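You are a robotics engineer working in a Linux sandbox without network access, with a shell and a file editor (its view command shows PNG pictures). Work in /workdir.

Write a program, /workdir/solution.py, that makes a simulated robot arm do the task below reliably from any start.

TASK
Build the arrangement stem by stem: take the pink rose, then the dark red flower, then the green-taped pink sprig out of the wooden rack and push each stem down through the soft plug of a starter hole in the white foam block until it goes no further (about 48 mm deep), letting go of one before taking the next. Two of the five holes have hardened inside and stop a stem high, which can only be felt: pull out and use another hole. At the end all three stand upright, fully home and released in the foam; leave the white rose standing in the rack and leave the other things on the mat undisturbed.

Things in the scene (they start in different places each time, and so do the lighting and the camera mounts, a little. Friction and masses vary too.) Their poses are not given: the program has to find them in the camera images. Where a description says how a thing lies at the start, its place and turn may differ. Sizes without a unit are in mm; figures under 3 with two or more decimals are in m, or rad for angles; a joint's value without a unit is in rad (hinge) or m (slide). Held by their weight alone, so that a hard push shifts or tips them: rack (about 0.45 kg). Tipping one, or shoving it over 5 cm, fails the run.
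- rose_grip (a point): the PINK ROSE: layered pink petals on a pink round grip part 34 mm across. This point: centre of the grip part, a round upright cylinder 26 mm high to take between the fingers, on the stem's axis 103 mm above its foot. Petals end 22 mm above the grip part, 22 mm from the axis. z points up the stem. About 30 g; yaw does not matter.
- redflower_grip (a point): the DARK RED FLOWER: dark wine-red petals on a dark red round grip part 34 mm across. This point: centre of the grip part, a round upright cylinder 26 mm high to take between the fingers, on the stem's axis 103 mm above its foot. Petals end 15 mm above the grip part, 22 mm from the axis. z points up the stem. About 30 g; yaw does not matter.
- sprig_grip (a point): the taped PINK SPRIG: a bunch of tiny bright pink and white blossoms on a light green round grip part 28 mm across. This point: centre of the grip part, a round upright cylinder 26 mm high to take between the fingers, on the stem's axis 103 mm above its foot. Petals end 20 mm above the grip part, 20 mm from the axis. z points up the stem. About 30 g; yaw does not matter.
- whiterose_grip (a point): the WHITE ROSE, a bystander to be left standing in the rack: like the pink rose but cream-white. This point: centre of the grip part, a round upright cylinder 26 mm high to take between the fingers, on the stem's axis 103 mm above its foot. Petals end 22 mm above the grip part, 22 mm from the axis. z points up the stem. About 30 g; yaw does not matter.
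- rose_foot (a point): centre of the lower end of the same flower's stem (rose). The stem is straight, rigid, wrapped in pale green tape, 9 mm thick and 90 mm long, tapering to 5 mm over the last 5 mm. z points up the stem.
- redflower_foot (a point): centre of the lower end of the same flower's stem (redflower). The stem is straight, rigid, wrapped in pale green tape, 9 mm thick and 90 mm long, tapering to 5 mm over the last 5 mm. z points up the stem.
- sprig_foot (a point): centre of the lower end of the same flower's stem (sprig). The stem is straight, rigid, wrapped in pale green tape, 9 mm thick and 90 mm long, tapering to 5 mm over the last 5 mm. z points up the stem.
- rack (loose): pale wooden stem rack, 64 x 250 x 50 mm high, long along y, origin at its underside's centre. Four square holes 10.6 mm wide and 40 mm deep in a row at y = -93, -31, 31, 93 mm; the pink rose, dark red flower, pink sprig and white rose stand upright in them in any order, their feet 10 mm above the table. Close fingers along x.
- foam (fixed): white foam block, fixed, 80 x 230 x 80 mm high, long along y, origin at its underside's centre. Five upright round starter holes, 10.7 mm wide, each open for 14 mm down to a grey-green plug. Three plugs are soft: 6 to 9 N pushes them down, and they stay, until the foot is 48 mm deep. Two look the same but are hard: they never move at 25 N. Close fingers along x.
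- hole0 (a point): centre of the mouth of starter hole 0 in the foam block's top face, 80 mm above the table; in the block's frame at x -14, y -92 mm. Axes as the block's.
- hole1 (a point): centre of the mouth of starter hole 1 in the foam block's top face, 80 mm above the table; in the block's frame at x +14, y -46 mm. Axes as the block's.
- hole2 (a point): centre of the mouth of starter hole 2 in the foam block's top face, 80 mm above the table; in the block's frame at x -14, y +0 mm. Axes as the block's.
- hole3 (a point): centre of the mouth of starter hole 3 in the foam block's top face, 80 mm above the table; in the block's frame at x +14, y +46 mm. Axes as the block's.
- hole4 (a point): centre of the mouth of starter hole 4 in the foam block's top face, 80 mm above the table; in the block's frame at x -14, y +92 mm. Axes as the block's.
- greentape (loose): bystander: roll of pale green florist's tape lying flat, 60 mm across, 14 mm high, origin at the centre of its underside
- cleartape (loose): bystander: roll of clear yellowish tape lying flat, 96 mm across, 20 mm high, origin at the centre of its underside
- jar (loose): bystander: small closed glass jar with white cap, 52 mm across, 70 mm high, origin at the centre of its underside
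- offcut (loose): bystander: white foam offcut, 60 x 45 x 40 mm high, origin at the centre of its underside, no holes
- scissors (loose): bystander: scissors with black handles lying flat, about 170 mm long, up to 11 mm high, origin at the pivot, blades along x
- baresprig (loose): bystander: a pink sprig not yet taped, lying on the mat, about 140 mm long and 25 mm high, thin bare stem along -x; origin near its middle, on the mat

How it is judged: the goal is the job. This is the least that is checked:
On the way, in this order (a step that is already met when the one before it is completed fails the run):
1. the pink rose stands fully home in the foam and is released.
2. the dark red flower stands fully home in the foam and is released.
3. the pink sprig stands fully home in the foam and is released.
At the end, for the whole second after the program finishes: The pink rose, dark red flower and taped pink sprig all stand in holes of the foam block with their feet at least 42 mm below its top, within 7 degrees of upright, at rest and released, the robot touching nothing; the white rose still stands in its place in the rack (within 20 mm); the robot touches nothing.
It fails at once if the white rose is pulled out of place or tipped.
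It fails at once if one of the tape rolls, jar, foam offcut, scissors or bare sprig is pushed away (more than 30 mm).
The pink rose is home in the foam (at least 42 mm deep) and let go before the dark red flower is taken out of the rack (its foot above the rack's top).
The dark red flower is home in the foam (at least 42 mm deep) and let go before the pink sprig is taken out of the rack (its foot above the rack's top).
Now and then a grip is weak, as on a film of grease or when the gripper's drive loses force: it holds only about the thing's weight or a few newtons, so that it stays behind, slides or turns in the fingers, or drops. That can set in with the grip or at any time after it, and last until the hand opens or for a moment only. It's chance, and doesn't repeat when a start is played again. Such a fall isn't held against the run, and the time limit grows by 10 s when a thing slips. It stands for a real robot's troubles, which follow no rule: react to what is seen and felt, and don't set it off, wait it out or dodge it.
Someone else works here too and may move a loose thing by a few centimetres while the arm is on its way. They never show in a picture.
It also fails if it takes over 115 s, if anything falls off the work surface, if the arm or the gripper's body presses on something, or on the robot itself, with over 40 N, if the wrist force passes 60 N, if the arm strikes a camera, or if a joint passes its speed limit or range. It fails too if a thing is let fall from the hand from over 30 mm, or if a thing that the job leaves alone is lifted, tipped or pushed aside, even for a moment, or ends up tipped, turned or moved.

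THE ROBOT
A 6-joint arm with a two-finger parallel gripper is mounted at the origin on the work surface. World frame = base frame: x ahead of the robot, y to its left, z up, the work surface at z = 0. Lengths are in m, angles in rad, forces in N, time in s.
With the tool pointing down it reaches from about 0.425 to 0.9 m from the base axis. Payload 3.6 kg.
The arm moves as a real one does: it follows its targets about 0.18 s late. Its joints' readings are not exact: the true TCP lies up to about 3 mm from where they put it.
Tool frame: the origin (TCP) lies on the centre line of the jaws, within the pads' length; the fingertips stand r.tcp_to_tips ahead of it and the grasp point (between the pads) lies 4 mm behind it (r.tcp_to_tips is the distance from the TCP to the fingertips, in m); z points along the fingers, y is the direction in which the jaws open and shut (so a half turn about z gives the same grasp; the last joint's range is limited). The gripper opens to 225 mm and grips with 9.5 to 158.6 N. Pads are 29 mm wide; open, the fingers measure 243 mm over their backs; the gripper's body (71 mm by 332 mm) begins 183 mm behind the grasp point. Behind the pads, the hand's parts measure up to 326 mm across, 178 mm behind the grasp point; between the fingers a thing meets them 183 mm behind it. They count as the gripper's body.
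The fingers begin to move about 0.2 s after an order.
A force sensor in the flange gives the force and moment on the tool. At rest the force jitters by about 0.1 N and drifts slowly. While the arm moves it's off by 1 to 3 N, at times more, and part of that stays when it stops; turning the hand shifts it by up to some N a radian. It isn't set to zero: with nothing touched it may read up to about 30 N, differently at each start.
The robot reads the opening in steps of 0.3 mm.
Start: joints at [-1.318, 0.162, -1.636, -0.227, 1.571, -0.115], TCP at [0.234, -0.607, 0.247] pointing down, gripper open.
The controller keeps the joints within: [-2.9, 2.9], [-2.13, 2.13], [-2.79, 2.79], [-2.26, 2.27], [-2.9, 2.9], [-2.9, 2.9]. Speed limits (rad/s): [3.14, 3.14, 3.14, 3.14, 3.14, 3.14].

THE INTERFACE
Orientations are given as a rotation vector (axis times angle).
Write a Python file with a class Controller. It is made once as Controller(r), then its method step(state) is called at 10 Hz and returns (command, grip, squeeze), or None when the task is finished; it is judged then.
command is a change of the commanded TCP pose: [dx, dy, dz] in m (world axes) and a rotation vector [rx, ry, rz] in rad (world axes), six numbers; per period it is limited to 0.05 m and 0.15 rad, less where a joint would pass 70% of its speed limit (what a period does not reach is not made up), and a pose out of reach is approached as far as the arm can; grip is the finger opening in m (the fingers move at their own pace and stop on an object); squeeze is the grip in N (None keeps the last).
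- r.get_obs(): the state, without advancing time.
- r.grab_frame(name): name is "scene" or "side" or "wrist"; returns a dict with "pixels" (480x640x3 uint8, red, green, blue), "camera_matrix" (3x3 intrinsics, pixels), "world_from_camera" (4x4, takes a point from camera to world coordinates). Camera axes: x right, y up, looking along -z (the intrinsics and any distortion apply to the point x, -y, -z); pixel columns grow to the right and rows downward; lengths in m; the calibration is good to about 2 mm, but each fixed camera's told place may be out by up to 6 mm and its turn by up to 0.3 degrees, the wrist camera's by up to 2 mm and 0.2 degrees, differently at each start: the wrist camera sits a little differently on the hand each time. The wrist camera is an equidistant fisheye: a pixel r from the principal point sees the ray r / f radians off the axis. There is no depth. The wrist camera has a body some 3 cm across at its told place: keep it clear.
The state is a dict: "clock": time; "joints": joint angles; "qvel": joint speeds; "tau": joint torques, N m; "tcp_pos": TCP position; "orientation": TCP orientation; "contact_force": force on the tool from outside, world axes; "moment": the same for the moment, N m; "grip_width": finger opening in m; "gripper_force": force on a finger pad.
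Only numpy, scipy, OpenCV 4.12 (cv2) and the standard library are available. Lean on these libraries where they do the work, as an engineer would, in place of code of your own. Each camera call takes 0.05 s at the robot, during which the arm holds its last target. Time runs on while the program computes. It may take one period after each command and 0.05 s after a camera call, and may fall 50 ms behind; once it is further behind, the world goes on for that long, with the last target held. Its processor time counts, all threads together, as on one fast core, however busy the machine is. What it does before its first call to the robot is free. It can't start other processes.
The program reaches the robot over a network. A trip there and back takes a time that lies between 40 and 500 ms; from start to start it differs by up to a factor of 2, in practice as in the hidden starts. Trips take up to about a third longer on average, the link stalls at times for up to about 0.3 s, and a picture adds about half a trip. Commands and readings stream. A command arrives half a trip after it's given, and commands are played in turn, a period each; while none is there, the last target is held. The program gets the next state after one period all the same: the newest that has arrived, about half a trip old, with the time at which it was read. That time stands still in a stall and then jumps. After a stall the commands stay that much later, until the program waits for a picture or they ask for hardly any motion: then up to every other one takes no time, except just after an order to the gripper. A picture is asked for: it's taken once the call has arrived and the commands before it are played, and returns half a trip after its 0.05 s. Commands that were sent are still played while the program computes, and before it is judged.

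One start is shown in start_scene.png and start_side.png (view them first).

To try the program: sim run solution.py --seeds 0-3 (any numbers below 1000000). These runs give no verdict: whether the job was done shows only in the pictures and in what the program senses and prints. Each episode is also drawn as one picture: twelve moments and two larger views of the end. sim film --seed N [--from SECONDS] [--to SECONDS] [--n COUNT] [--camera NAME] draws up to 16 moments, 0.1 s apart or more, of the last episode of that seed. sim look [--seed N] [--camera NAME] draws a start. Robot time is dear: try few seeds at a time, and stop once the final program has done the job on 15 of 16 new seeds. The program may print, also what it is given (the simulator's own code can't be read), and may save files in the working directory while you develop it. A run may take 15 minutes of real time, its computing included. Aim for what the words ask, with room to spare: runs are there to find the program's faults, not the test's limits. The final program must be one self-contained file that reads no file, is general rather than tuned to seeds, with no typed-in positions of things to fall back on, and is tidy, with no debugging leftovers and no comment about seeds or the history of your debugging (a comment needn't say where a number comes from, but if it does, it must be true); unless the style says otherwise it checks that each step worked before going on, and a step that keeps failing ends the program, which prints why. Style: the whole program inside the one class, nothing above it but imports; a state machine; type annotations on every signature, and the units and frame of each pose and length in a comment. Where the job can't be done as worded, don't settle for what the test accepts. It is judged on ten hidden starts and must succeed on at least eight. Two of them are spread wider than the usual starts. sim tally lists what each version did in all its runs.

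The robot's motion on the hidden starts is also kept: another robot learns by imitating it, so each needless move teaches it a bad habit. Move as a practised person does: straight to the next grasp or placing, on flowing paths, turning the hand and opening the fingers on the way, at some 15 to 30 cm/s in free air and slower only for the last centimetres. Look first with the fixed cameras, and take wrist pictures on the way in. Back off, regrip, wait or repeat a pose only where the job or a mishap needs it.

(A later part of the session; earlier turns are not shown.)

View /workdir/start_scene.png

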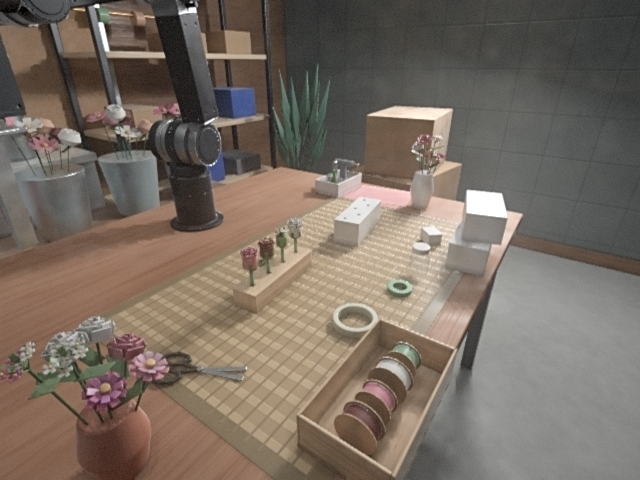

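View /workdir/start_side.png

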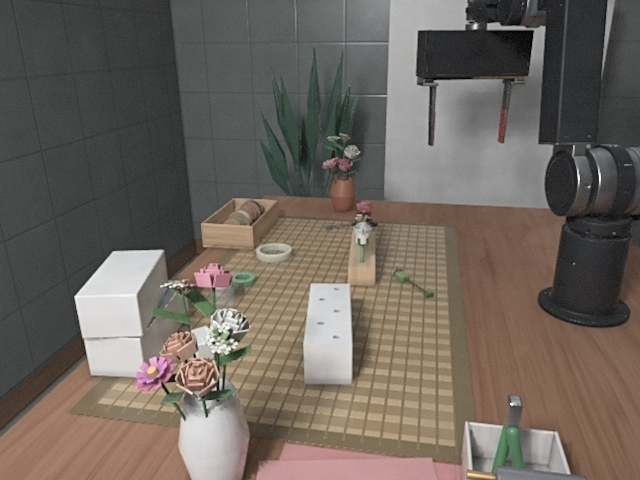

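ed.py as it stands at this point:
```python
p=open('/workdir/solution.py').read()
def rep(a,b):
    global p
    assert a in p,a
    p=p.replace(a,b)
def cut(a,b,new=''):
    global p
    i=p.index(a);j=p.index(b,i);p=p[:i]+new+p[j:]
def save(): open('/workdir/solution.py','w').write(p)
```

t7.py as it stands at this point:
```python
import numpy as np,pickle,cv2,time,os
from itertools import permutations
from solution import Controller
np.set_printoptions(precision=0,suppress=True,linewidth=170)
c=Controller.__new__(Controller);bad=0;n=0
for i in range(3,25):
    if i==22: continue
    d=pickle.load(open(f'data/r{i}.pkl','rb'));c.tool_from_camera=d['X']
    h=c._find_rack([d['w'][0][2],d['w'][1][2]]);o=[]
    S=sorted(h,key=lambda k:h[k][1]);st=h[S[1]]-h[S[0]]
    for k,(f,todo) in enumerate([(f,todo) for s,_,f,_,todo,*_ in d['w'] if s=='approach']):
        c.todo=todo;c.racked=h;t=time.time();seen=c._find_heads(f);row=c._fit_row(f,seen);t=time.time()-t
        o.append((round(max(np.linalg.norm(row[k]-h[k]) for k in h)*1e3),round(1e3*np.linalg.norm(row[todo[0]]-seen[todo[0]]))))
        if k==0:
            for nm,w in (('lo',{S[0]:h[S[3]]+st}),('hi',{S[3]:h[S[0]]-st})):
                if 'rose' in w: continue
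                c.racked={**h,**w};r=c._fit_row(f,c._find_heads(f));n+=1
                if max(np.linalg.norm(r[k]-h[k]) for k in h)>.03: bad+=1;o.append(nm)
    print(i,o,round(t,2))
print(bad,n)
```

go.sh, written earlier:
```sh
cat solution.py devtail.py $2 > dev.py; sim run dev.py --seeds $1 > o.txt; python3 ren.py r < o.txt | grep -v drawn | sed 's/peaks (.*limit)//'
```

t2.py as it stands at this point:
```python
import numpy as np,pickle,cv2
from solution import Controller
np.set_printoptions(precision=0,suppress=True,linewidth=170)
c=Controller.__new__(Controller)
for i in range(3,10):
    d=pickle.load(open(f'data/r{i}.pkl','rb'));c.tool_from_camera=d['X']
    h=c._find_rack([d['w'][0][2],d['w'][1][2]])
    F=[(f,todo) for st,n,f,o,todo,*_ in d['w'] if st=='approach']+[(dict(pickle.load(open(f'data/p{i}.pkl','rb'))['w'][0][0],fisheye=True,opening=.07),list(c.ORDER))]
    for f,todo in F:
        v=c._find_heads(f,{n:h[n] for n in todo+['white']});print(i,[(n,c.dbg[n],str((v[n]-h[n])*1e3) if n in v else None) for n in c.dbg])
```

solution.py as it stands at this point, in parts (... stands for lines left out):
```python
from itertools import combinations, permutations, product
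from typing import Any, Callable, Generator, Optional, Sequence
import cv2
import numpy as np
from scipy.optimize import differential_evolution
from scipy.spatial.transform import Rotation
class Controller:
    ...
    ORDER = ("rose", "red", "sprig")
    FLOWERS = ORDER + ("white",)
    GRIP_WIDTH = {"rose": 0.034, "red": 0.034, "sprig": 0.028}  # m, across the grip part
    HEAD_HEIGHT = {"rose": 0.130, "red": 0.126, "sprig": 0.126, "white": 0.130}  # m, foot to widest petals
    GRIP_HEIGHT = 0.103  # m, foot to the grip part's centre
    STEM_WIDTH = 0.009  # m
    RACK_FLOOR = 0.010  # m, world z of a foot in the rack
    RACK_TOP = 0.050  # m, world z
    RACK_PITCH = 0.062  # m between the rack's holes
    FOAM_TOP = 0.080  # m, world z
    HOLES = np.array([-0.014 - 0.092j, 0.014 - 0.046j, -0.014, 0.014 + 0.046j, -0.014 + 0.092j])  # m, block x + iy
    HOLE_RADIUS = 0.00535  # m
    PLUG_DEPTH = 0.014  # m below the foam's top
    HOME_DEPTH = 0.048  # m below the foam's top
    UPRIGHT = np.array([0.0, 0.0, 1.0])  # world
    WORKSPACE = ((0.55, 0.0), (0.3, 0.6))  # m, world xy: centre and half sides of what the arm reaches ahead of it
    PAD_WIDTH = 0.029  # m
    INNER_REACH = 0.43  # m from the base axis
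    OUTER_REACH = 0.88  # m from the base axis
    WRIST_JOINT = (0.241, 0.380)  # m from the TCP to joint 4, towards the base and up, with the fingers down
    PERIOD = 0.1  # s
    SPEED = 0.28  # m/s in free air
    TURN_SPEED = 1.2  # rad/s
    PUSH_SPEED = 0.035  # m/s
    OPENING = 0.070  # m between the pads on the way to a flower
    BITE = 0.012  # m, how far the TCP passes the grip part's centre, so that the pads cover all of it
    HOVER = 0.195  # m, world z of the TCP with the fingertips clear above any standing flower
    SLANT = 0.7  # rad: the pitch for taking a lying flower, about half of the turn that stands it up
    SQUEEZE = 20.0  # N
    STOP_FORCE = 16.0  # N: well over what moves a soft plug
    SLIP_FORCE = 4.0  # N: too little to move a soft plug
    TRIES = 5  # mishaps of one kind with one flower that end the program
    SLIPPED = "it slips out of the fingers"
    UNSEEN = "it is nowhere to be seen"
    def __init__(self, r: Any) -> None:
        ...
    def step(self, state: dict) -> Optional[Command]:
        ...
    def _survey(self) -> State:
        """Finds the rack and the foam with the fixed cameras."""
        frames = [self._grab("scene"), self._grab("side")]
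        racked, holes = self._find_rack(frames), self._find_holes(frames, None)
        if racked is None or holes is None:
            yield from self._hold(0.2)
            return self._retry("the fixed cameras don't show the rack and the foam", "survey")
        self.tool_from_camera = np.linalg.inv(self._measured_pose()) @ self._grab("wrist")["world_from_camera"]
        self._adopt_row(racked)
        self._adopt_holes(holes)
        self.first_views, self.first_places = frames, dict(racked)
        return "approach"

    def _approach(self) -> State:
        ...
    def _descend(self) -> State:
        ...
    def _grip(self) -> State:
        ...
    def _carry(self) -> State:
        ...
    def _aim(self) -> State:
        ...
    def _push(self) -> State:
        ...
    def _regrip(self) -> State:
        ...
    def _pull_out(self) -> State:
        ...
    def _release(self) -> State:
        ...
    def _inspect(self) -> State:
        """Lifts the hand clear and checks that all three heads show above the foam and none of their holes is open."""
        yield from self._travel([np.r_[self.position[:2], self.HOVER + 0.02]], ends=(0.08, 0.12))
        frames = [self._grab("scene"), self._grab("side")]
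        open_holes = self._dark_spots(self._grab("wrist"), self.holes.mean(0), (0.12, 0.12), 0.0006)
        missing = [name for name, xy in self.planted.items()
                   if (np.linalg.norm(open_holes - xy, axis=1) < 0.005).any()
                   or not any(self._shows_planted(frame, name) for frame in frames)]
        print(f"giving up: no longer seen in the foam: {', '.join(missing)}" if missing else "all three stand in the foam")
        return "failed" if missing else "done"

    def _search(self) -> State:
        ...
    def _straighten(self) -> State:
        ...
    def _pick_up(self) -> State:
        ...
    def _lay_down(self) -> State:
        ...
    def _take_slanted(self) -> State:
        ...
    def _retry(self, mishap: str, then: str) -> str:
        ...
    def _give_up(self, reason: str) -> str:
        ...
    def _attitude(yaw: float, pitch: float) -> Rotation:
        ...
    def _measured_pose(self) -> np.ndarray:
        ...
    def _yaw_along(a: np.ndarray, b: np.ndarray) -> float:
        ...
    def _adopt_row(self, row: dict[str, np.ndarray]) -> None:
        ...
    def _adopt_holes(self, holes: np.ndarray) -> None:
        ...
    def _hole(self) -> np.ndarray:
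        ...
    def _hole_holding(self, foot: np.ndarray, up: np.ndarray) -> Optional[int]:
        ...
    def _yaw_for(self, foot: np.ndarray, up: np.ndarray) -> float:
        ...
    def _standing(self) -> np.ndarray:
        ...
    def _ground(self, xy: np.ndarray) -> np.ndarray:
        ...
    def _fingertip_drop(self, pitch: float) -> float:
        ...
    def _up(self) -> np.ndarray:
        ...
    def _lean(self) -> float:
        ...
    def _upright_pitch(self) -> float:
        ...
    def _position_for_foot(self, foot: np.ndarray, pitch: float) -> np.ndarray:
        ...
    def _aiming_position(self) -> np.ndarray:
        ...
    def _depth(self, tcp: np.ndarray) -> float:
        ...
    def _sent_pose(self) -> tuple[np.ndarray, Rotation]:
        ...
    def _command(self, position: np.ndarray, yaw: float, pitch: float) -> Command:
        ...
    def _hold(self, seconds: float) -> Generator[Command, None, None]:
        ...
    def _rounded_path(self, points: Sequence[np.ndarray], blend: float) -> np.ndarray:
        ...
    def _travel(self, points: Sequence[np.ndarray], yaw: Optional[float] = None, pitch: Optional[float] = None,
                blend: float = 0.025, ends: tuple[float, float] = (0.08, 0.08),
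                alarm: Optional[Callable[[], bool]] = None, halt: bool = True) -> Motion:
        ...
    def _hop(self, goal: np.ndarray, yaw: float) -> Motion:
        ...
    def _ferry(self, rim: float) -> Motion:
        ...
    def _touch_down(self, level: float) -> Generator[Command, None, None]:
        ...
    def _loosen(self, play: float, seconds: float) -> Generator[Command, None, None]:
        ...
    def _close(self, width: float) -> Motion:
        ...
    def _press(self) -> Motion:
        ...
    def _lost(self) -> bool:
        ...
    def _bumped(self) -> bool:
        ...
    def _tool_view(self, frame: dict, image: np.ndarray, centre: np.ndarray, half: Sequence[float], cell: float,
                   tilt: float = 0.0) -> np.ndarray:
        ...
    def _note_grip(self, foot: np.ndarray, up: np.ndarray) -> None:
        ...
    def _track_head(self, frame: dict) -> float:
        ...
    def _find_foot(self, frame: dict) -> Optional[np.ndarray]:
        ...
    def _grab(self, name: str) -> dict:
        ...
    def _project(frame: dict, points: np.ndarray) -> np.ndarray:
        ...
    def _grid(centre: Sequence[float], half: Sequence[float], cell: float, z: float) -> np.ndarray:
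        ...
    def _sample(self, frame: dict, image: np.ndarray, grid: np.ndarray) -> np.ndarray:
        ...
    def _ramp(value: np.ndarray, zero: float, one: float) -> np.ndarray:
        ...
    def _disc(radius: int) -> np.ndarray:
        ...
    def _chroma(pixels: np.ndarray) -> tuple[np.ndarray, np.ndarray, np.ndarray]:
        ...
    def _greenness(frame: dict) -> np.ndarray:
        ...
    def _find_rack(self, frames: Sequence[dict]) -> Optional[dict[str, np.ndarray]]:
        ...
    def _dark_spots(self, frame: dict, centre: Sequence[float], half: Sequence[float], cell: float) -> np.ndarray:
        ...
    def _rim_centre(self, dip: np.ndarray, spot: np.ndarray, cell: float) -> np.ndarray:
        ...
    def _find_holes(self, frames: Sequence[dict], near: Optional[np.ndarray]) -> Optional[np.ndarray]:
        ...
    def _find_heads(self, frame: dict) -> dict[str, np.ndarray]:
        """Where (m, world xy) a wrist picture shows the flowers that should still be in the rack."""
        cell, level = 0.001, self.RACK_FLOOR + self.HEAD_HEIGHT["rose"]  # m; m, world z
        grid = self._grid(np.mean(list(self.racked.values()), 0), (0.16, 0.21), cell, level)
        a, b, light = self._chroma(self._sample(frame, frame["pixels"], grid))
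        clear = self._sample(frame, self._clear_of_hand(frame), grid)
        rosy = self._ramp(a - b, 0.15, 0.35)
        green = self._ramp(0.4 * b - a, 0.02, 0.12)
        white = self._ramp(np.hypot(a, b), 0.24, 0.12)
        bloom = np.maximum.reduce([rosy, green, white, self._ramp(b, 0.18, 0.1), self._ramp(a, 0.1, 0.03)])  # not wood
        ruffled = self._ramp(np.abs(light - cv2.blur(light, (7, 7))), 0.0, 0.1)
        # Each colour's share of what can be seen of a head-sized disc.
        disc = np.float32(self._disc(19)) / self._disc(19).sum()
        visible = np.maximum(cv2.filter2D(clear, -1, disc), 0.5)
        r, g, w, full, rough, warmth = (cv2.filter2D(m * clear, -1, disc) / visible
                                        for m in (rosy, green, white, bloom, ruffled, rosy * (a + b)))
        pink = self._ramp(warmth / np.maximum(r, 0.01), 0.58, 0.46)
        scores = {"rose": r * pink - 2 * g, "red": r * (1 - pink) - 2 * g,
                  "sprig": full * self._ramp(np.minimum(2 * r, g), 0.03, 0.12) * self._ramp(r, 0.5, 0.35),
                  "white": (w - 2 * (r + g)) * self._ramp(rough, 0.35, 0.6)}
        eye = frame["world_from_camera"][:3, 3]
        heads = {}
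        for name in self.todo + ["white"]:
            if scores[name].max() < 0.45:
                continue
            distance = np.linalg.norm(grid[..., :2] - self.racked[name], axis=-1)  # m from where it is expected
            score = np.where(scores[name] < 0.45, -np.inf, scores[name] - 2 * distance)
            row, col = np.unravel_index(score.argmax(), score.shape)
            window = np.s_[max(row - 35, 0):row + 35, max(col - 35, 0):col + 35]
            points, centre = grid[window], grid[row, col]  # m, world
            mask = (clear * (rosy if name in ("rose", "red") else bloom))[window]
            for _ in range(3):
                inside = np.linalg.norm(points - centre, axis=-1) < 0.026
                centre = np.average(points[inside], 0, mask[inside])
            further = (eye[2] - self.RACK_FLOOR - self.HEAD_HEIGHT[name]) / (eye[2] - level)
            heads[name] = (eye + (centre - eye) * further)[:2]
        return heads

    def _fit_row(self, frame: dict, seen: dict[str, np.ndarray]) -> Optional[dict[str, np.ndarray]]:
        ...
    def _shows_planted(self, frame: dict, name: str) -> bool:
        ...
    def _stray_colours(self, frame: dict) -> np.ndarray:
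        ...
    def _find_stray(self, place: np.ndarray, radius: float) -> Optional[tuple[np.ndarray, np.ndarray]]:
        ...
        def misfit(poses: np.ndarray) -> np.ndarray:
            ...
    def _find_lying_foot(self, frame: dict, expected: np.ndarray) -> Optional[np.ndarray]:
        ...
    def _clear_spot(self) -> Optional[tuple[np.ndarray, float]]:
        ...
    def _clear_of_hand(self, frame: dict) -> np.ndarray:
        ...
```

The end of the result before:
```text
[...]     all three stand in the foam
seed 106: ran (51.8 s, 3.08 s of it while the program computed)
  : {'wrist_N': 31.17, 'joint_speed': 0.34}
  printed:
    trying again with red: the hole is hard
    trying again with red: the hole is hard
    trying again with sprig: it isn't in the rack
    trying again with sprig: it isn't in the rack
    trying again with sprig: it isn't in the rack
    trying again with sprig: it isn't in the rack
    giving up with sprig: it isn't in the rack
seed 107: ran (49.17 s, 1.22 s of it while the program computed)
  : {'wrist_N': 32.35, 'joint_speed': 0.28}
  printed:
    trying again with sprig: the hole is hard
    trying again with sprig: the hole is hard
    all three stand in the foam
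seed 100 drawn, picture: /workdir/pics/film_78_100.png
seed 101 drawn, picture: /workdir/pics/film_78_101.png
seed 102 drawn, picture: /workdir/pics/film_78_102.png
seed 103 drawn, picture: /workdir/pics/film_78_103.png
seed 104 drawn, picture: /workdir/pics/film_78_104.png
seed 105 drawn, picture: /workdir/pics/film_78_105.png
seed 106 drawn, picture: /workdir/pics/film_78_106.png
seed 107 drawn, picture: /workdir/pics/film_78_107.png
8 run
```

```bash
cd /workdir; cat > ends.py <<'E'
import cv2,numpy as np,re,sys
T=[]
for p in re.findall(r'/workdir/pics/\S+png',open(sys.argv[1]).read()):
    im=cv2.imread(p)[675:];im=np.hstack([im[20:340,100:500],im[110:430,700:1100]]).copy();cv2.putText(im,p.split('_')[-1][:-4],(5,25),0,.8,(0,255,255),2);T.append(im)
T+=[0*T[0]]*(len(T)%2)
cv2.imwrite('m0.png',np.vstack([np.hstack(T[i:i+2]) for i in range(0,len(T),2)]))
E
python3 ends.py f1.txt; cat > inj_d.py <<'E'
    TRIES=3
    def _search(s):
        return 'failed'
        yield
E
bash go.sh 106 inj_d.py | tail -4; python3 -c "
import pickle,cv2,numpy as np
d=pickle.load(open('data/r106.pkl','rb'))
F=[f['pixels'][:400,120:500] for s,n,f,*_ in d['w'] if s=='approach']
cv2.imwrite('m1.png',cv2.resize(np.hstack(F),None,fx=1.6,fy=1.6)[...,::-1])"
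```

View /workdir/m0.png

View /workdir/m1.png

```text
    32.5 release | red is home in hole 1
    33.2 approach | trying again with sprig: it isn't in the rack
    35.8 failed | KEY 96847802
1 run
```

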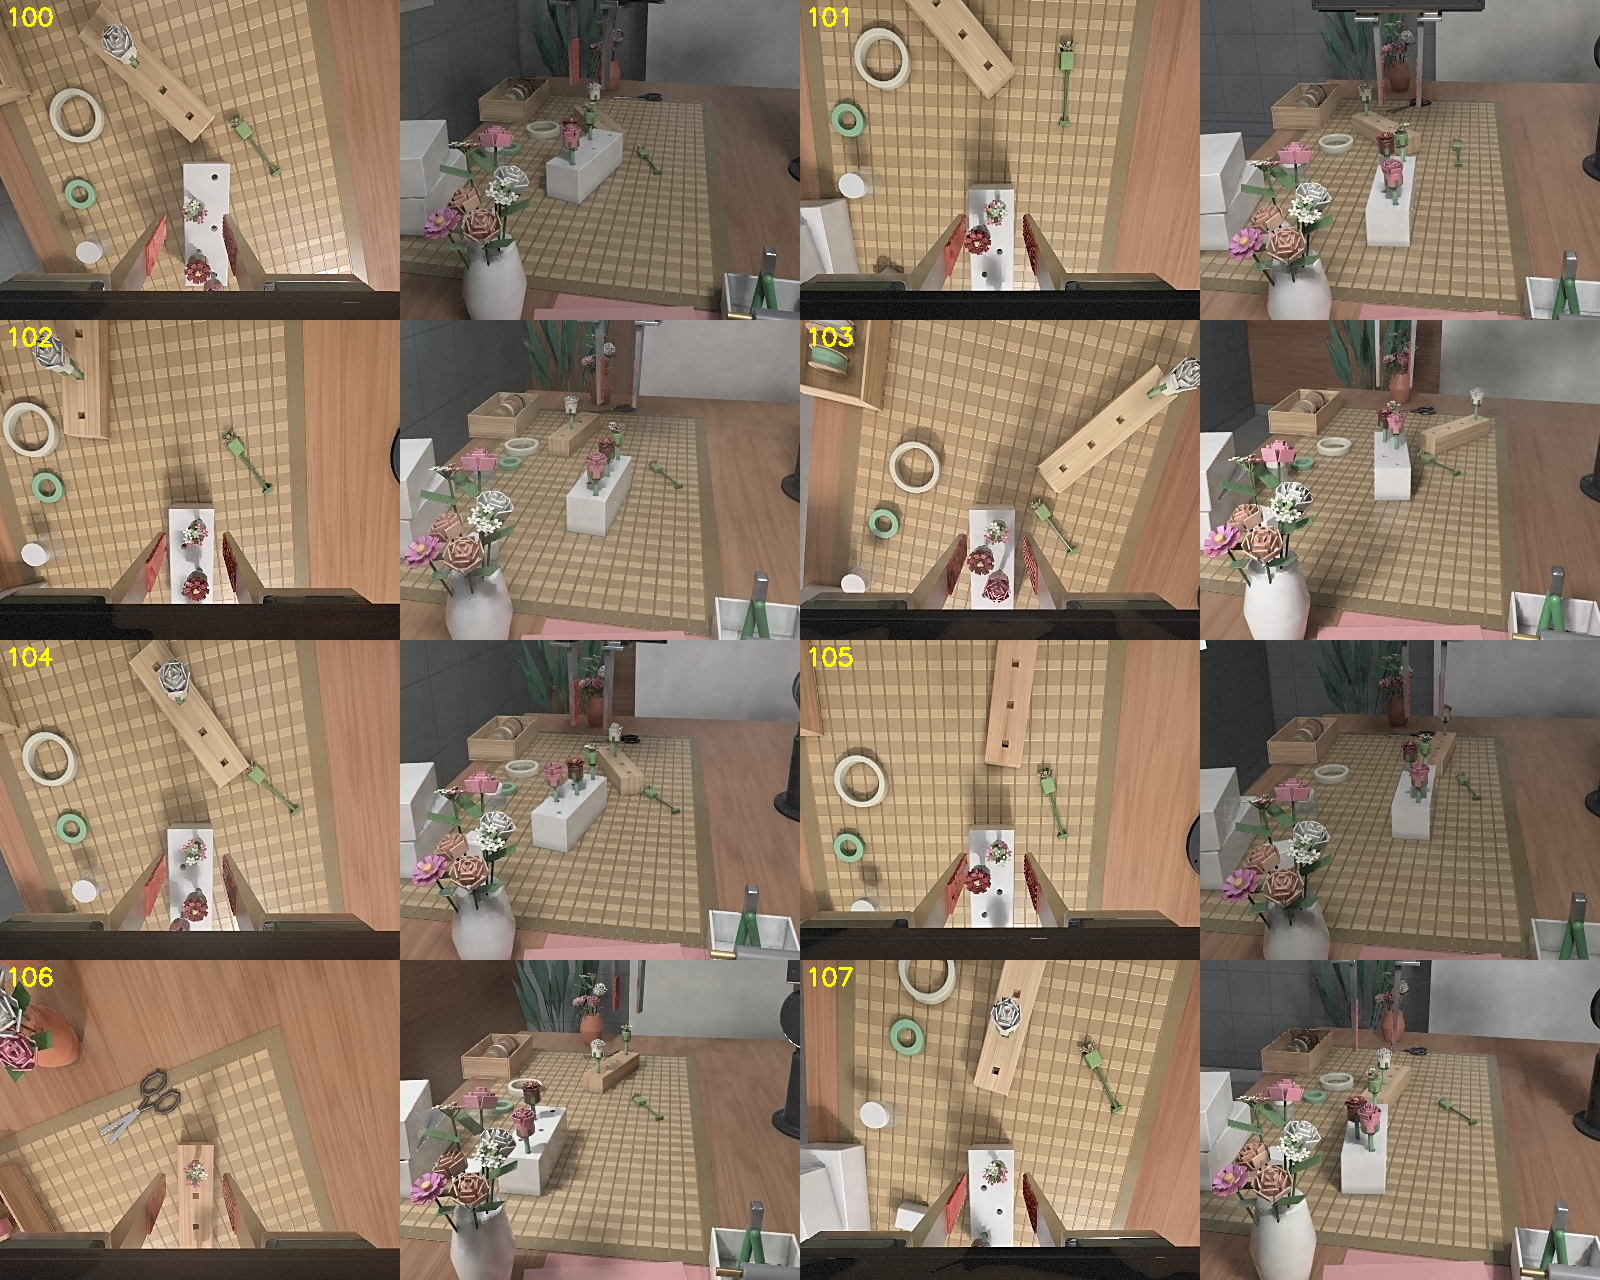

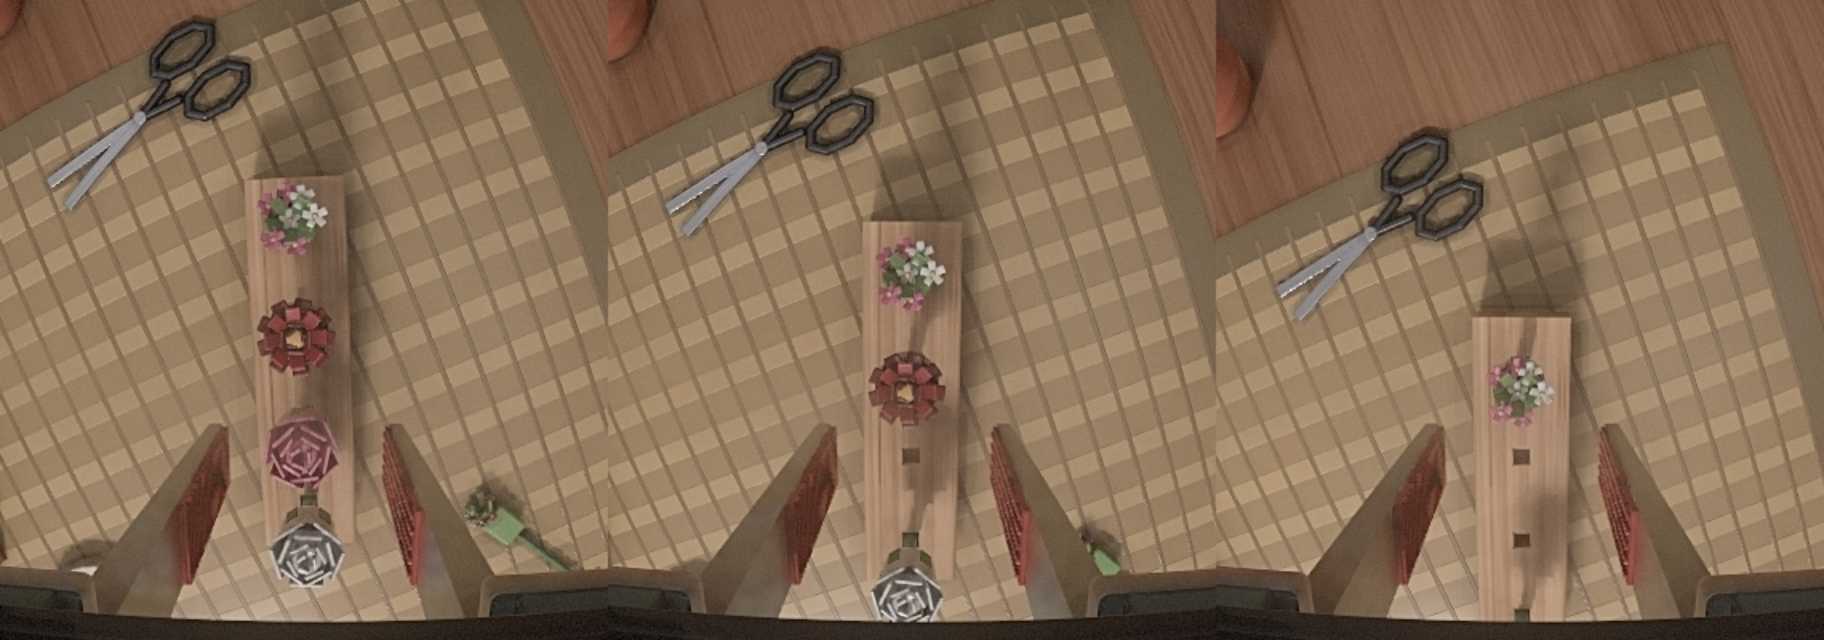

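```bash
cd /workdir; cat > t8.py <<'E'
import numpy as np,pickle,cv2,time,os
np.set_printoptions(precision=2,suppress=True,linewidth=170)
s=open('solution.py').read().replace('        eye = frame["world_from_camera"][:3, 3]\n        heads','        self.L=dict(locals())\n        eye = frame["world_from_camera"][:3, 3]\n        heads')
g={};exec(s,g);C=g['Controller'];c=C.__new__(C)
for i in list(range(3,26))+[106]:
    d=pickle.load(open(f'data/r{i}.pkl','rb'));c.tool_from_camera=d['X']
    h=c._find_rack([d['w'][0][2],d['w'][1][2]]);o={}
    for k,(f,todo) in enumerate([(f,todo) for s,_,f,_,todo,*_ in d['w'] if s=='approach']):
        c.todo=todo;c.racked=h;seen=c._find_heads(f);L=c.L;n=todo[0]
        D=np.linalg.norm(L['grid'][...,:2]-h[n],axis=-1);ij=np.unravel_index((L['full']*(D<.02)).argmax(),D.shape)
        o[n]=np.array([L['scores'][n][D<.02].max(),L['scores'][n][D>.04].max()]+([L[k][ij] for k in ('r','g','w','full')] if n=='sprig' else [L['warmth'][ij]/L['r'][ij]]))
    print(i,*o.values(),'bg',np.array([np.median(L[k][L['clear']>.9]) for k in 'ab']))
E
python3 t8.py
```

```text
3 [0.97 0.03 0.45] [0.81 0.   0.7 ] [ 0.81 -0.    0.23  0.22  0.26  0.81] bg [0.17 0.24]
4 [0.97 0.11 0.43] [0.71 0.06 0.66] [0.74 0.   0.18 0.22 0.22 0.74] bg [0.16 0.24]
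5 [0.96 0.13 0.44] [0.82 0.06 0.73] [0.8  0.   0.23 0.2  0.25 0.8 ] bg [0.17 0.24]
6 [0.97 0.06 0.45] [0.82 0.01 0.72] [0.8  0.   0.21 0.23 0.25 0.8 ] bg [0.15 0.24]
7 [0.97 0.15 0.45] [0.8  0.09 0.69] bg [0.16 0.25]
8 [0.98 0.03 0.42] bg [0.16 0.23]
9 [0.96 0.22 0.41] [0.72 0.17 0.65] [0.72 0.   0.19 0.15 0.23 0.72] bg [0.17 0.25]
10 [0.97 0.15 0.43] [0.81 0.12 0.7 ] [0.79 0.   0.18 0.22 0.26 0.79] bg [0.16 0.24]
11 [0.97 0.23 0.43] [0.79 0.12 0.7 ] [0.76 0.   0.18 0.2  0.26 0.76] bg [0.17 0.25]
12 [0.98 0.24 0.42] [0.86 0.09 0.68] [ 0.8  -0.    0.2   0.24  0.25  0.8 ] bg [0.16 0.24]
13 [0.97 0.09 0.43] [0.77 0.05 0.68] [ 0.76 -0.    0.19  0.21  0.23  0.76] bg [0.17 0.23]
14 [0.95 0.16 0.43] [0.73 0.   0.62] [0.73 0.   0.16 0.19 0.22 0.73] bg [0.16 0.25]
15 [0.95 0.12 0.4 ] [0.71 0.06 0.63] [ 0.72 -0.    0.17  0.11  0.31  0.77] bg [0.16 0.24]
16 [0.97 0.05 0.41] [0.74 0.   0.62] [ 0.73 -0.    0.19  0.14  0.25  0.73] bg [0.17 0.24]
17 [0.99 0.18 0.42] [0.84 0.05 0.7 ] [0.79 0.   0.21 0.2  0.26 0.79] bg [0.17 0.24]
18 [0.96 0.17 0.46] [0.81 0.18 0.75] [0.76 0.02 0.21 0.21 0.22 0.76] bg [0.17 0.25]
19 [0.95 0.08 0.4 ] [0.77 0.02 0.68] [0.82 0.   0.19 0.18 0.32 0.82] bg [0.16 0.24]
20 [0.97 0.16 0.42] [0.76 0.21 0.65] [0.74 0.   0.17 0.19 0.24 0.74] bg [0.16 0.24]
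21 [0.98 0.09 0.45] [0.83 0.06 0.72] [0.77 0.01 0.19 0.22 0.25 0.77] bg [0.16 0.25]
22 [0.98 0.08 0.41] [0.84 0.05 0.71] [ 0.82 -0.    0.18  0.25  0.26  0.82] bg [0.17 0.24]
23 [0.97 0.08 0.44] [0.81 0.01 0.73] [0.79 0.   0.19 0.23 0.24 0.79] bg [0.16 0.24]
24 [0.98 0.11 0.44] bg [0.17 0.25]
25 [0.98 0.01 0.43] [0.84 0.03 0.72] [0.8  0.   0.2  0.22 0.25 0.8 ] bg [0.16 0.24]
106 [0.86 0.13 0.41] [0.58 0.   0.6 ] [0.44 0.   0.16 0.09 0.21 0.66] bg [0.17 0.23]
```

```bash
cd /workdir; cat > e13.py <<'E'
from ed import *
rep("rosy = self._ramp(a - b, 0.15, 0.35)\n        green = self._ramp(0.4 * b - a, 0.02, 0.12)","rosy = self._ramp(a - b, 0.12, 0.28)\n        green = self._ramp(0.4 * b - a, 0.0, 0.08)")
rep("rosy * (a + b)))","rosy * (a + 2 * b)))")
rep("0.01), 0.58, 0.46)","0.01), 0.64, 0.52)")
rep('"red": r * (1 - pink) - 2 * g','"red": 1.15 * r * (1 - pink) - 2 * g')
rep('full * self._ramp(np.minimum(2 * r, g), 0.03, 0.12)','1.15 * full * self._ramp(np.minimum(r, g), 0.02, 0.08)')
rep('''        frames = [self._grab("scene"), self._grab("side")]
        open_holes = self._dark_spots(self._grab("wrist"), ''','''        frames = [self._grab(name) for name in ("scene", "side", "wrist")]
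        open_holes = self._dark_spots(frames[-1], ''')
save()
E
python3 e13.py; python3 t8.py; python3 t7.py | tail -22
```

```text
3 [0.99 0.04 0.35] [0.97 0.   0.75] [ 0.94 -0.    0.26  0.27  0.26  0.81] bg [0.17 0.24]
4 [0.99 0.13 0.39] [0.89 0.08 0.76] [0.86 0.   0.22 0.27 0.22 0.75] bg [0.16 0.24]
5 [0.98 0.15 0.34] [0.97 0.07 0.77] [0.92 0.   0.27 0.25 0.25 0.8 ] bg [0.17 0.24]
6 [0.99 0.07 0.35] [0.98 0.02 0.76] [0.92 0.   0.24 0.28 0.25 0.8 ] bg [0.15 0.24]
7 [0.99 0.19 0.35] [0.96 0.11 0.74] bg [0.16 0.25]
8 [0.99 0.04 0.33] bg [0.16 0.23]
9 [0.98 0.25 0.38] [0.91 0.21 0.75] [0.83 0.03 0.23 0.21 0.23 0.72] bg [0.17 0.25]
10 [0.99 0.24 0.34] [0.97 0.14 0.74] [0.92 0.01 0.22 0.28 0.26 0.8 ] bg [0.16 0.24]
11 [0.99 0.24 0.34] [0.95 0.15 0.75] [0.88 0.   0.22 0.26 0.26 0.76] bg [0.17 0.25]
12 [0.99 0.26 0.32] [1.02 0.11 0.71] [ 0.92 -0.    0.23  0.31  0.25  0.8 ] bg [0.16 0.24]
13 [0.99 0.11 0.38] [0.94 0.07 0.78] [ 0.88 -0.    0.24  0.26  0.23  0.77] bg [0.17 0.23]
14 [0.98 0.19 0.4 ] [0.91 0.01 0.7 ] [0.84 0.   0.21 0.25 0.22 0.73] bg [0.16 0.25]
15 [0.98 0.13 0.36] [0.89 0.08 0.71] [ 0.89 -0.    0.22  0.17  0.31  0.77] bg [0.16 0.24]
16 [0.99 0.07 0.37] [0.93 0.01 0.72] [ 0.84 -0.    0.23  0.19  0.25  0.73] bg [0.17 0.24]
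17 [1.   0.2  0.32] [1.   0.07 0.74] [0.91 0.   0.25 0.25 0.26 0.79] bg [0.17 0.24]
18 [0.98 0.23 0.37] [0.96 0.21 0.8 ] [0.87 0.08 0.24 0.25 0.22 0.76] bg [0.17 0.25]
19 [0.97 0.1  0.32] [0.93 0.04 0.72] [0.94 0.   0.23 0.24 0.32 0.82] bg [0.16 0.24]
20 [0.99 0.19 0.37] [0.93 0.27 0.74] [0.85 0.   0.22 0.25 0.24 0.74] bg [0.16 0.24]
21 [0.99 0.14 0.36] [0.99 0.08 0.76] [0.9  0.01 0.23 0.27 0.25 0.78] bg [0.16 0.25]
22 [0.99 0.09 0.31] [0.99 0.07 0.74] [0.95 0.   0.22 0.32 0.26 0.83] bg [0.17 0.24]
23 [0.98 0.09 0.35] [0.97 0.01 0.78] [0.92 0.   0.23 0.28 0.24 0.8 ] bg [0.16 0.24]
24 [0.99 0.14 0.34] bg [0.17 0.25]
25 [0.99 0.02 0.33] [1.   0.04 0.76] [0.92 0.   0.24 0.28 0.25 0.8 ] bg [0.16 0.24]
106 [0.95 0.16 0.44] [0.81 0.   0.72] [0.77 0.   0.21 0.14 0.21 0.67] bg [0.17 0.23]
3 [(8, 0), (6, 1), (7, 0)] 0.06
4 [(8, 1), (11, 2), (9, 0)] 0.06
5 [(12, 0), (6, 0), (12, 0)] 0.05
6 [(1, 0), (4, 1), (2, 0)] 0.06
7 [(13, 1), (13, 1)] 0.06
8 [(3, 0)] 0.06
9 [(12, 1), (13, 1), (13, 0)] 0.05
10 [(9, 3), (9, 2), (8, 2), (9, 1), (8, 0), (9, 0)] 0.05
11 [(12, 0), (13, 2), (12, 0)] 0.05
12 [(9, 1), (8, 1), (6, 3)] 0.05
13 [(7, 0), 'lo', (8, 2), (8, 2)] 0.05
14 [(6, 1), (3, 0), (5, 0)] 0.05
15 [(6, 2), (10, 1), (10, 0)] 0.05
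16 [(3, 0), (6, 0), (4, 0)] 0.05
17 [(8, 0), (10, 2), (8, 0)] 0.05
18 [(14, 1), (11, 2), (12, 4)] 0.05
19 [(3, 3), (4, 2), (4, 0)] 0.05
20 [(8, 0), (7, 1), (5, 0)] 0.06
21 [(8, 0), (9, 0), (9, 4)] 0.06
23 [(4, 4), 'hi', (2, 0), (4, 3), (4, 1), (4, 0), (3, 0)] 0.05
24 [(17, 9), (13, 3)] 0.07
2 32
```

```bash
cd /workdir; md5sum solution.py; sim run solution.py --seeds 200-207 | tee f1.txt | sed 's/peaks (.*limit)//' | grep -v "is home\|drawn\|printed"; python3 ends.py f1.txt
```

View /workdir/m0.png

```text
1bc2e70727cab367807989e08c024398  solution.py
seed 200: ran (41.43 s, 0.9 s of it while the program computed)
  : {'wrist_N': 26.5, 'joint_speed': 0.27}
    all three stand in the foam
seed 201: ran (48.39 s, 1.28 s of it while the program computed)
  : {'wrist_N': 27.5, 'joint_speed': 0.33}
    trying again with sprig: the hole is hard
    trying again with sprig: the hole is hard
    all three stand in the foam
seed 202: ran (47.89 s, 1.18 s of it while the program computed)
  : {'wrist_N': 32.88, 'joint_speed': 0.25}
    trying again with red: the hole is hard
    trying again with sprig: the hole is hard
    all three stand in the foam
seed 203: ran (41.66 s, 1.1 s of it while the program computed)
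  : {'wrist_N': 30.5, 'joint_speed': 0.32}
    trying again with red: the hole is hard
    all three stand in the foam
seed 204: ran (46.33 s, 1.01 s of it while the program computed)
  : {'wrist_N': 33.16, 'joint_speed': 0.31}
    trying again with red: the hole is hard
    trying again with sprig: the hole is hard
    all three stand in the foam
seed 205: ran (44.76 s, 0.94 s of it while the program computed)
  : {'wrist_N': 29.26, 'joint_speed': 0.38}
    trying again with red: the hole is hard
    all three stand in the foam
seed 206: ran (49.42 s, 1.18 s of it while the program computed)
  : {'wrist_N': 31.03, 'joint_speed': 0.25}
    trying again with red: the hole is hard
    trying again with red: the hole is hard
    all three stand in the foam
seed 207: ran (46.55 s, 1.19 s of it while the program computed)
  : {'wrist_N': 31.8, 'joint_speed': 0.26}
    trying again with red: the hole is hard
    trying again with red: the hole is hard
    all three stand in the foam
8 run
```

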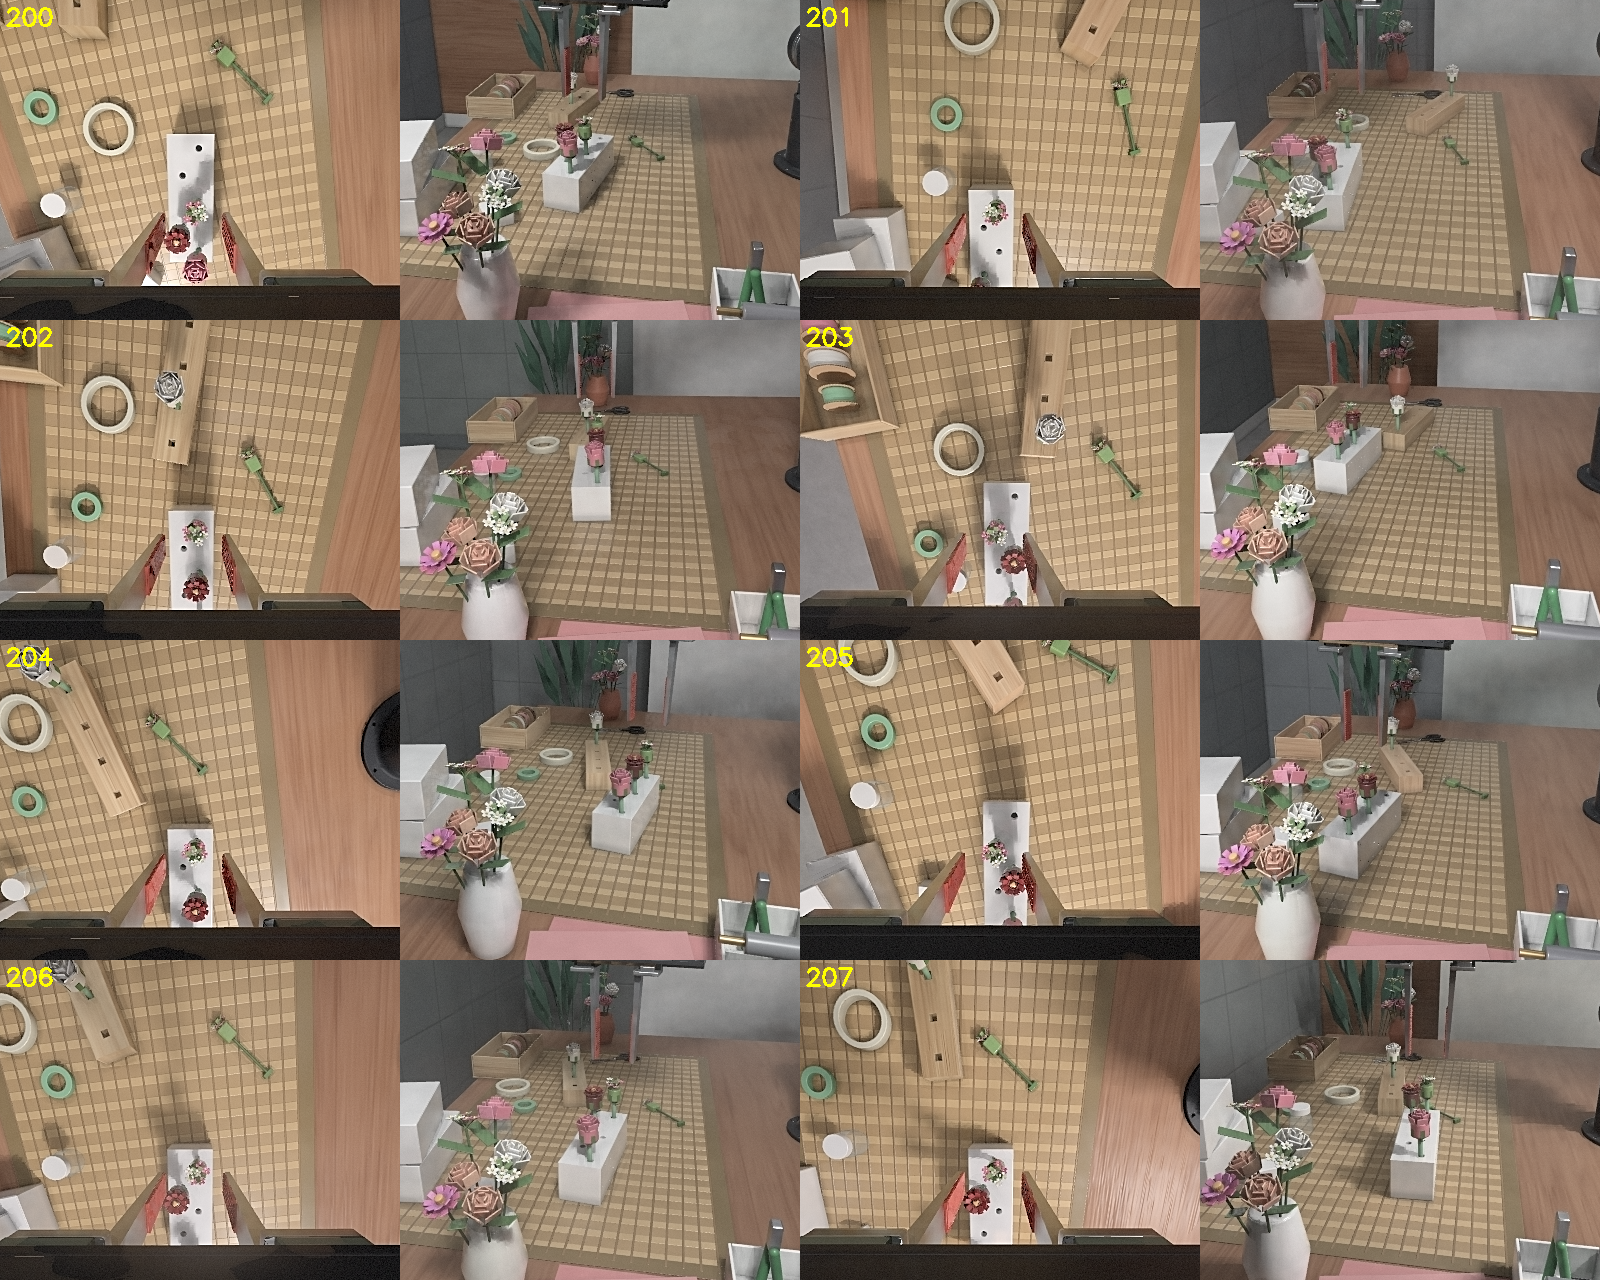

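```bash
cd /workdir; sim run solution.py --seeds 208-215 | tee f2.txt | sed 's/peaks (.*limit)//' | grep -v "is home\|drawn\|printed"; python3 ends.py f2.txt; md5sum solution.py; sim tally | tail -8
```

View /workdir/m0.png

```text
seed 208: ran (44.63 s, 1.18 s of it while the program computed)
  : {'wrist_N': 26.32, 'joint_speed': 0.26}
    trying again with sprig: the hole is hard
    trying again with sprig: the hole is hard
    all three stand in the foam
seed 209: ran (46.12 s, 1.02 s of it while the program computed)
  : {'wrist_N': 29.04, 'joint_speed': 0.32}
    trying again with sprig: the hole is hard
    all three stand in the foam
seed 210: ran (49.82 s, 1.24 s of it while the program computed)
  : {'wrist_N': 30.51, 'joint_speed': 0.26}
    trying again with rose: the hole is hard
    trying again with rose: the hole is hard
    trying again with sprig: the grip feels weak
    all three stand in the foam
seed 211: ran (45.78 s, 1.06 s of it while the program computed)
  : {'wrist_N': 33.76, 'joint_speed': 0.28}
    trying again with rose: the hole is hard
    all three stand in the foam
seed 212: ran (47.05 s, 1.11 s of it while the program computed)
  : {'wrist_N': 28.85, 'joint_speed': 0.28}
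    trying again with red: the hole is hard
    trying again with red: the hole is hard
    all three stand in the foam
seed 213: ran (41.4 s, 0.99 s of it while the program computed)
  : {'wrist_N': 28.07, 'joint_speed': 0.24}
    trying again with sprig: the hole is hard
    all three stand in the foam
seed 214: ran (38.99 s, 0.84 s of it while the program computed)
  : {'wrist_N': 29.55, 'joint_speed': 0.23}
    all three stand in the foam
seed 215: ran (45.28 s, 1.2 s of it while the program computed)
  : {'wrist_N': 32.65, 'joint_speed': 0.27}
    trying again with rose: the hole is hard
    trying again with rose: the hole is hard
    all three stand in the foam
8 run
1bc2e70727cab367807989e08c024398  solution.py
version 9, dev.py: 2 runs, on seeds 11-12; peak wrist force 34 N, highest fall 0 mm, largest shift of a thing to be left alone 4 mm
version 10, dev.py: 8 runs, on seeds 13-20; peak wrist force 32 N, highest fall 0 mm, largest shift of a thing to be left alone 4 mm
version 11, dev.py: 4 runs, on seeds 21-24; peak wrist force 63 N, highest fall 144 mm, largest shift of a thing to be left alone 24 mm
version 12, probe.py: 25 runs, on seeds 22,25-48; peak wrist force 0 N, highest fall 0 mm, largest shift of a thing to be left alone 0 mm
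version 13, dev.py: 4 runs, on seeds 22-25; peak wrist force 38 N, highest fall 164 mm, largest shift of a thing to be left alone 12 mm
version 14, solution.py: 8 runs, on seeds 100-107; peak wrist force 32 N, highest fall 0 mm, largest shift of a thing to be left alone 4 mm
version 15, dev.py: 1 runs, on seeds 106; peak wrist force 26 N, highest fall 0 mm, largest shift of a thing to be left alone 1 mm
version 16, solution.py as it stands: 16 runs, on seeds 200-215; peak wrist force 34 N, highest fall 0 mm, largest shift of a thing to be left alone 5 mm
```

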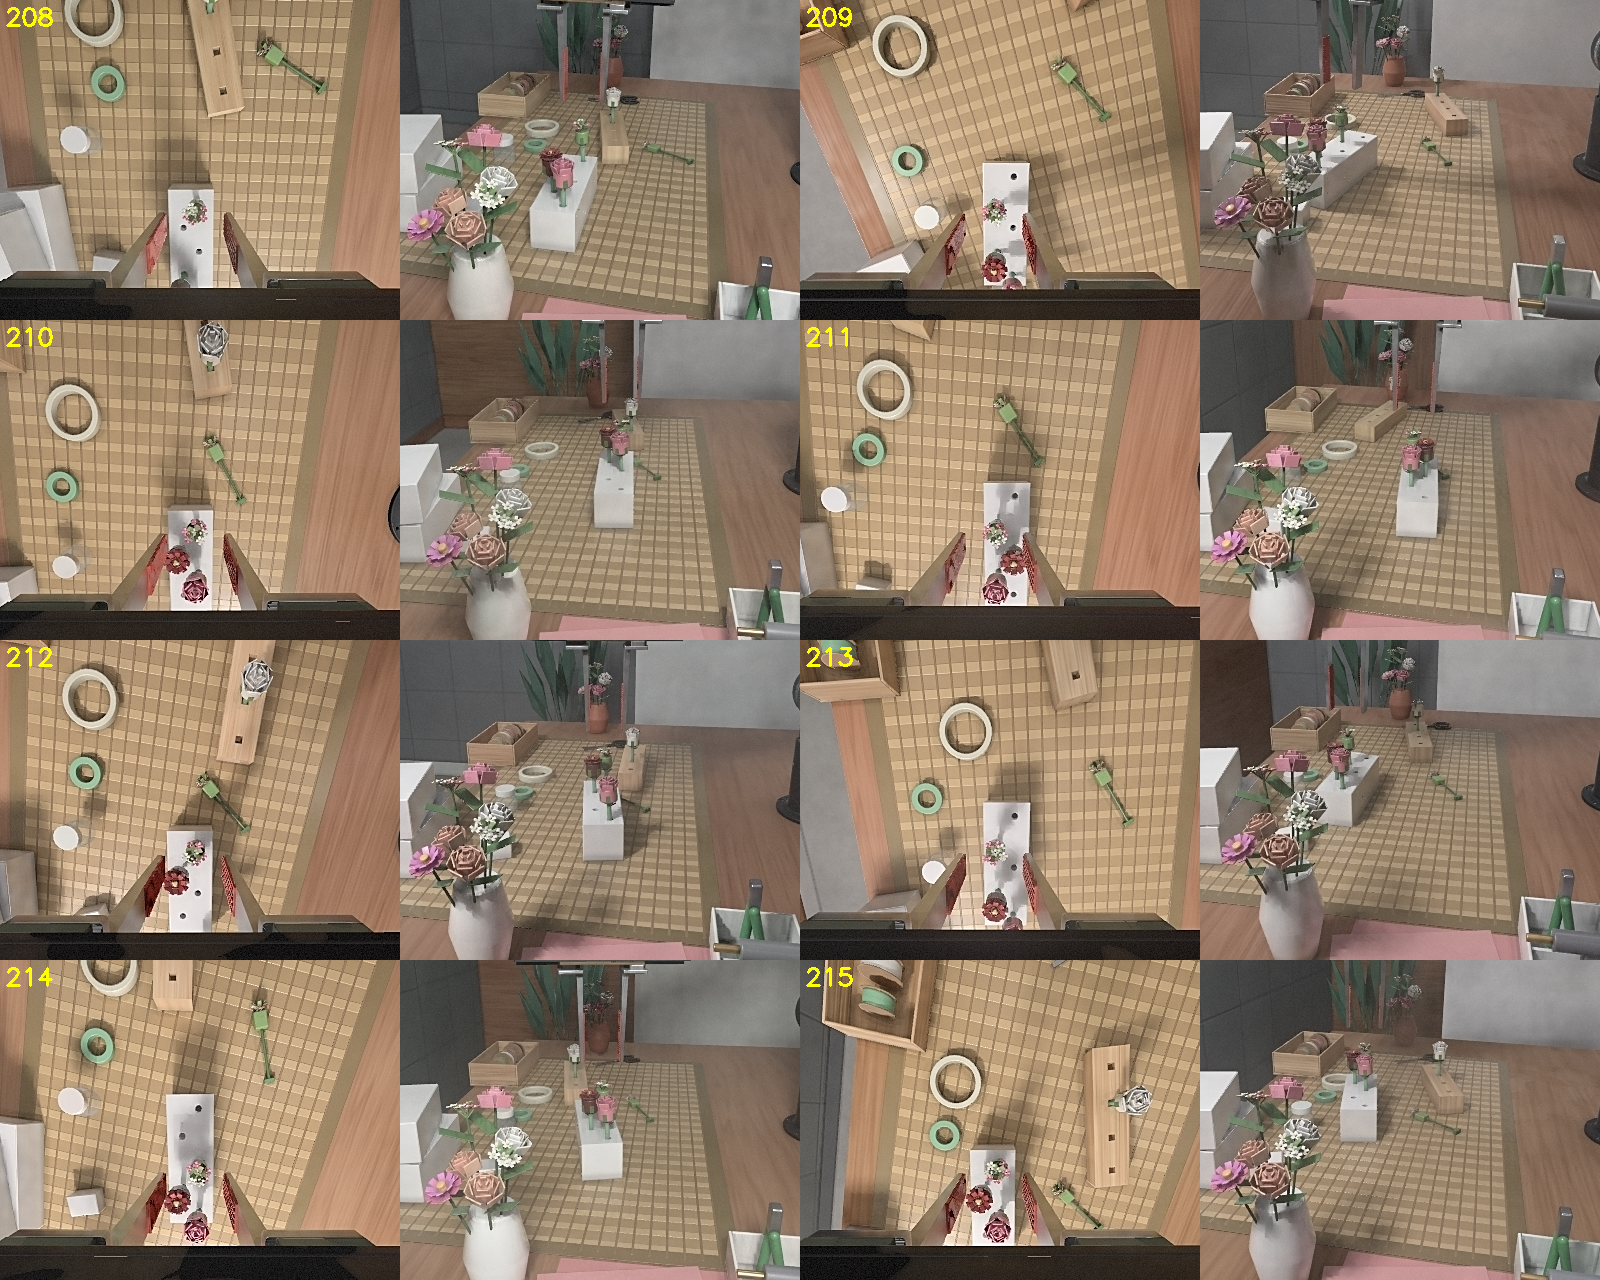

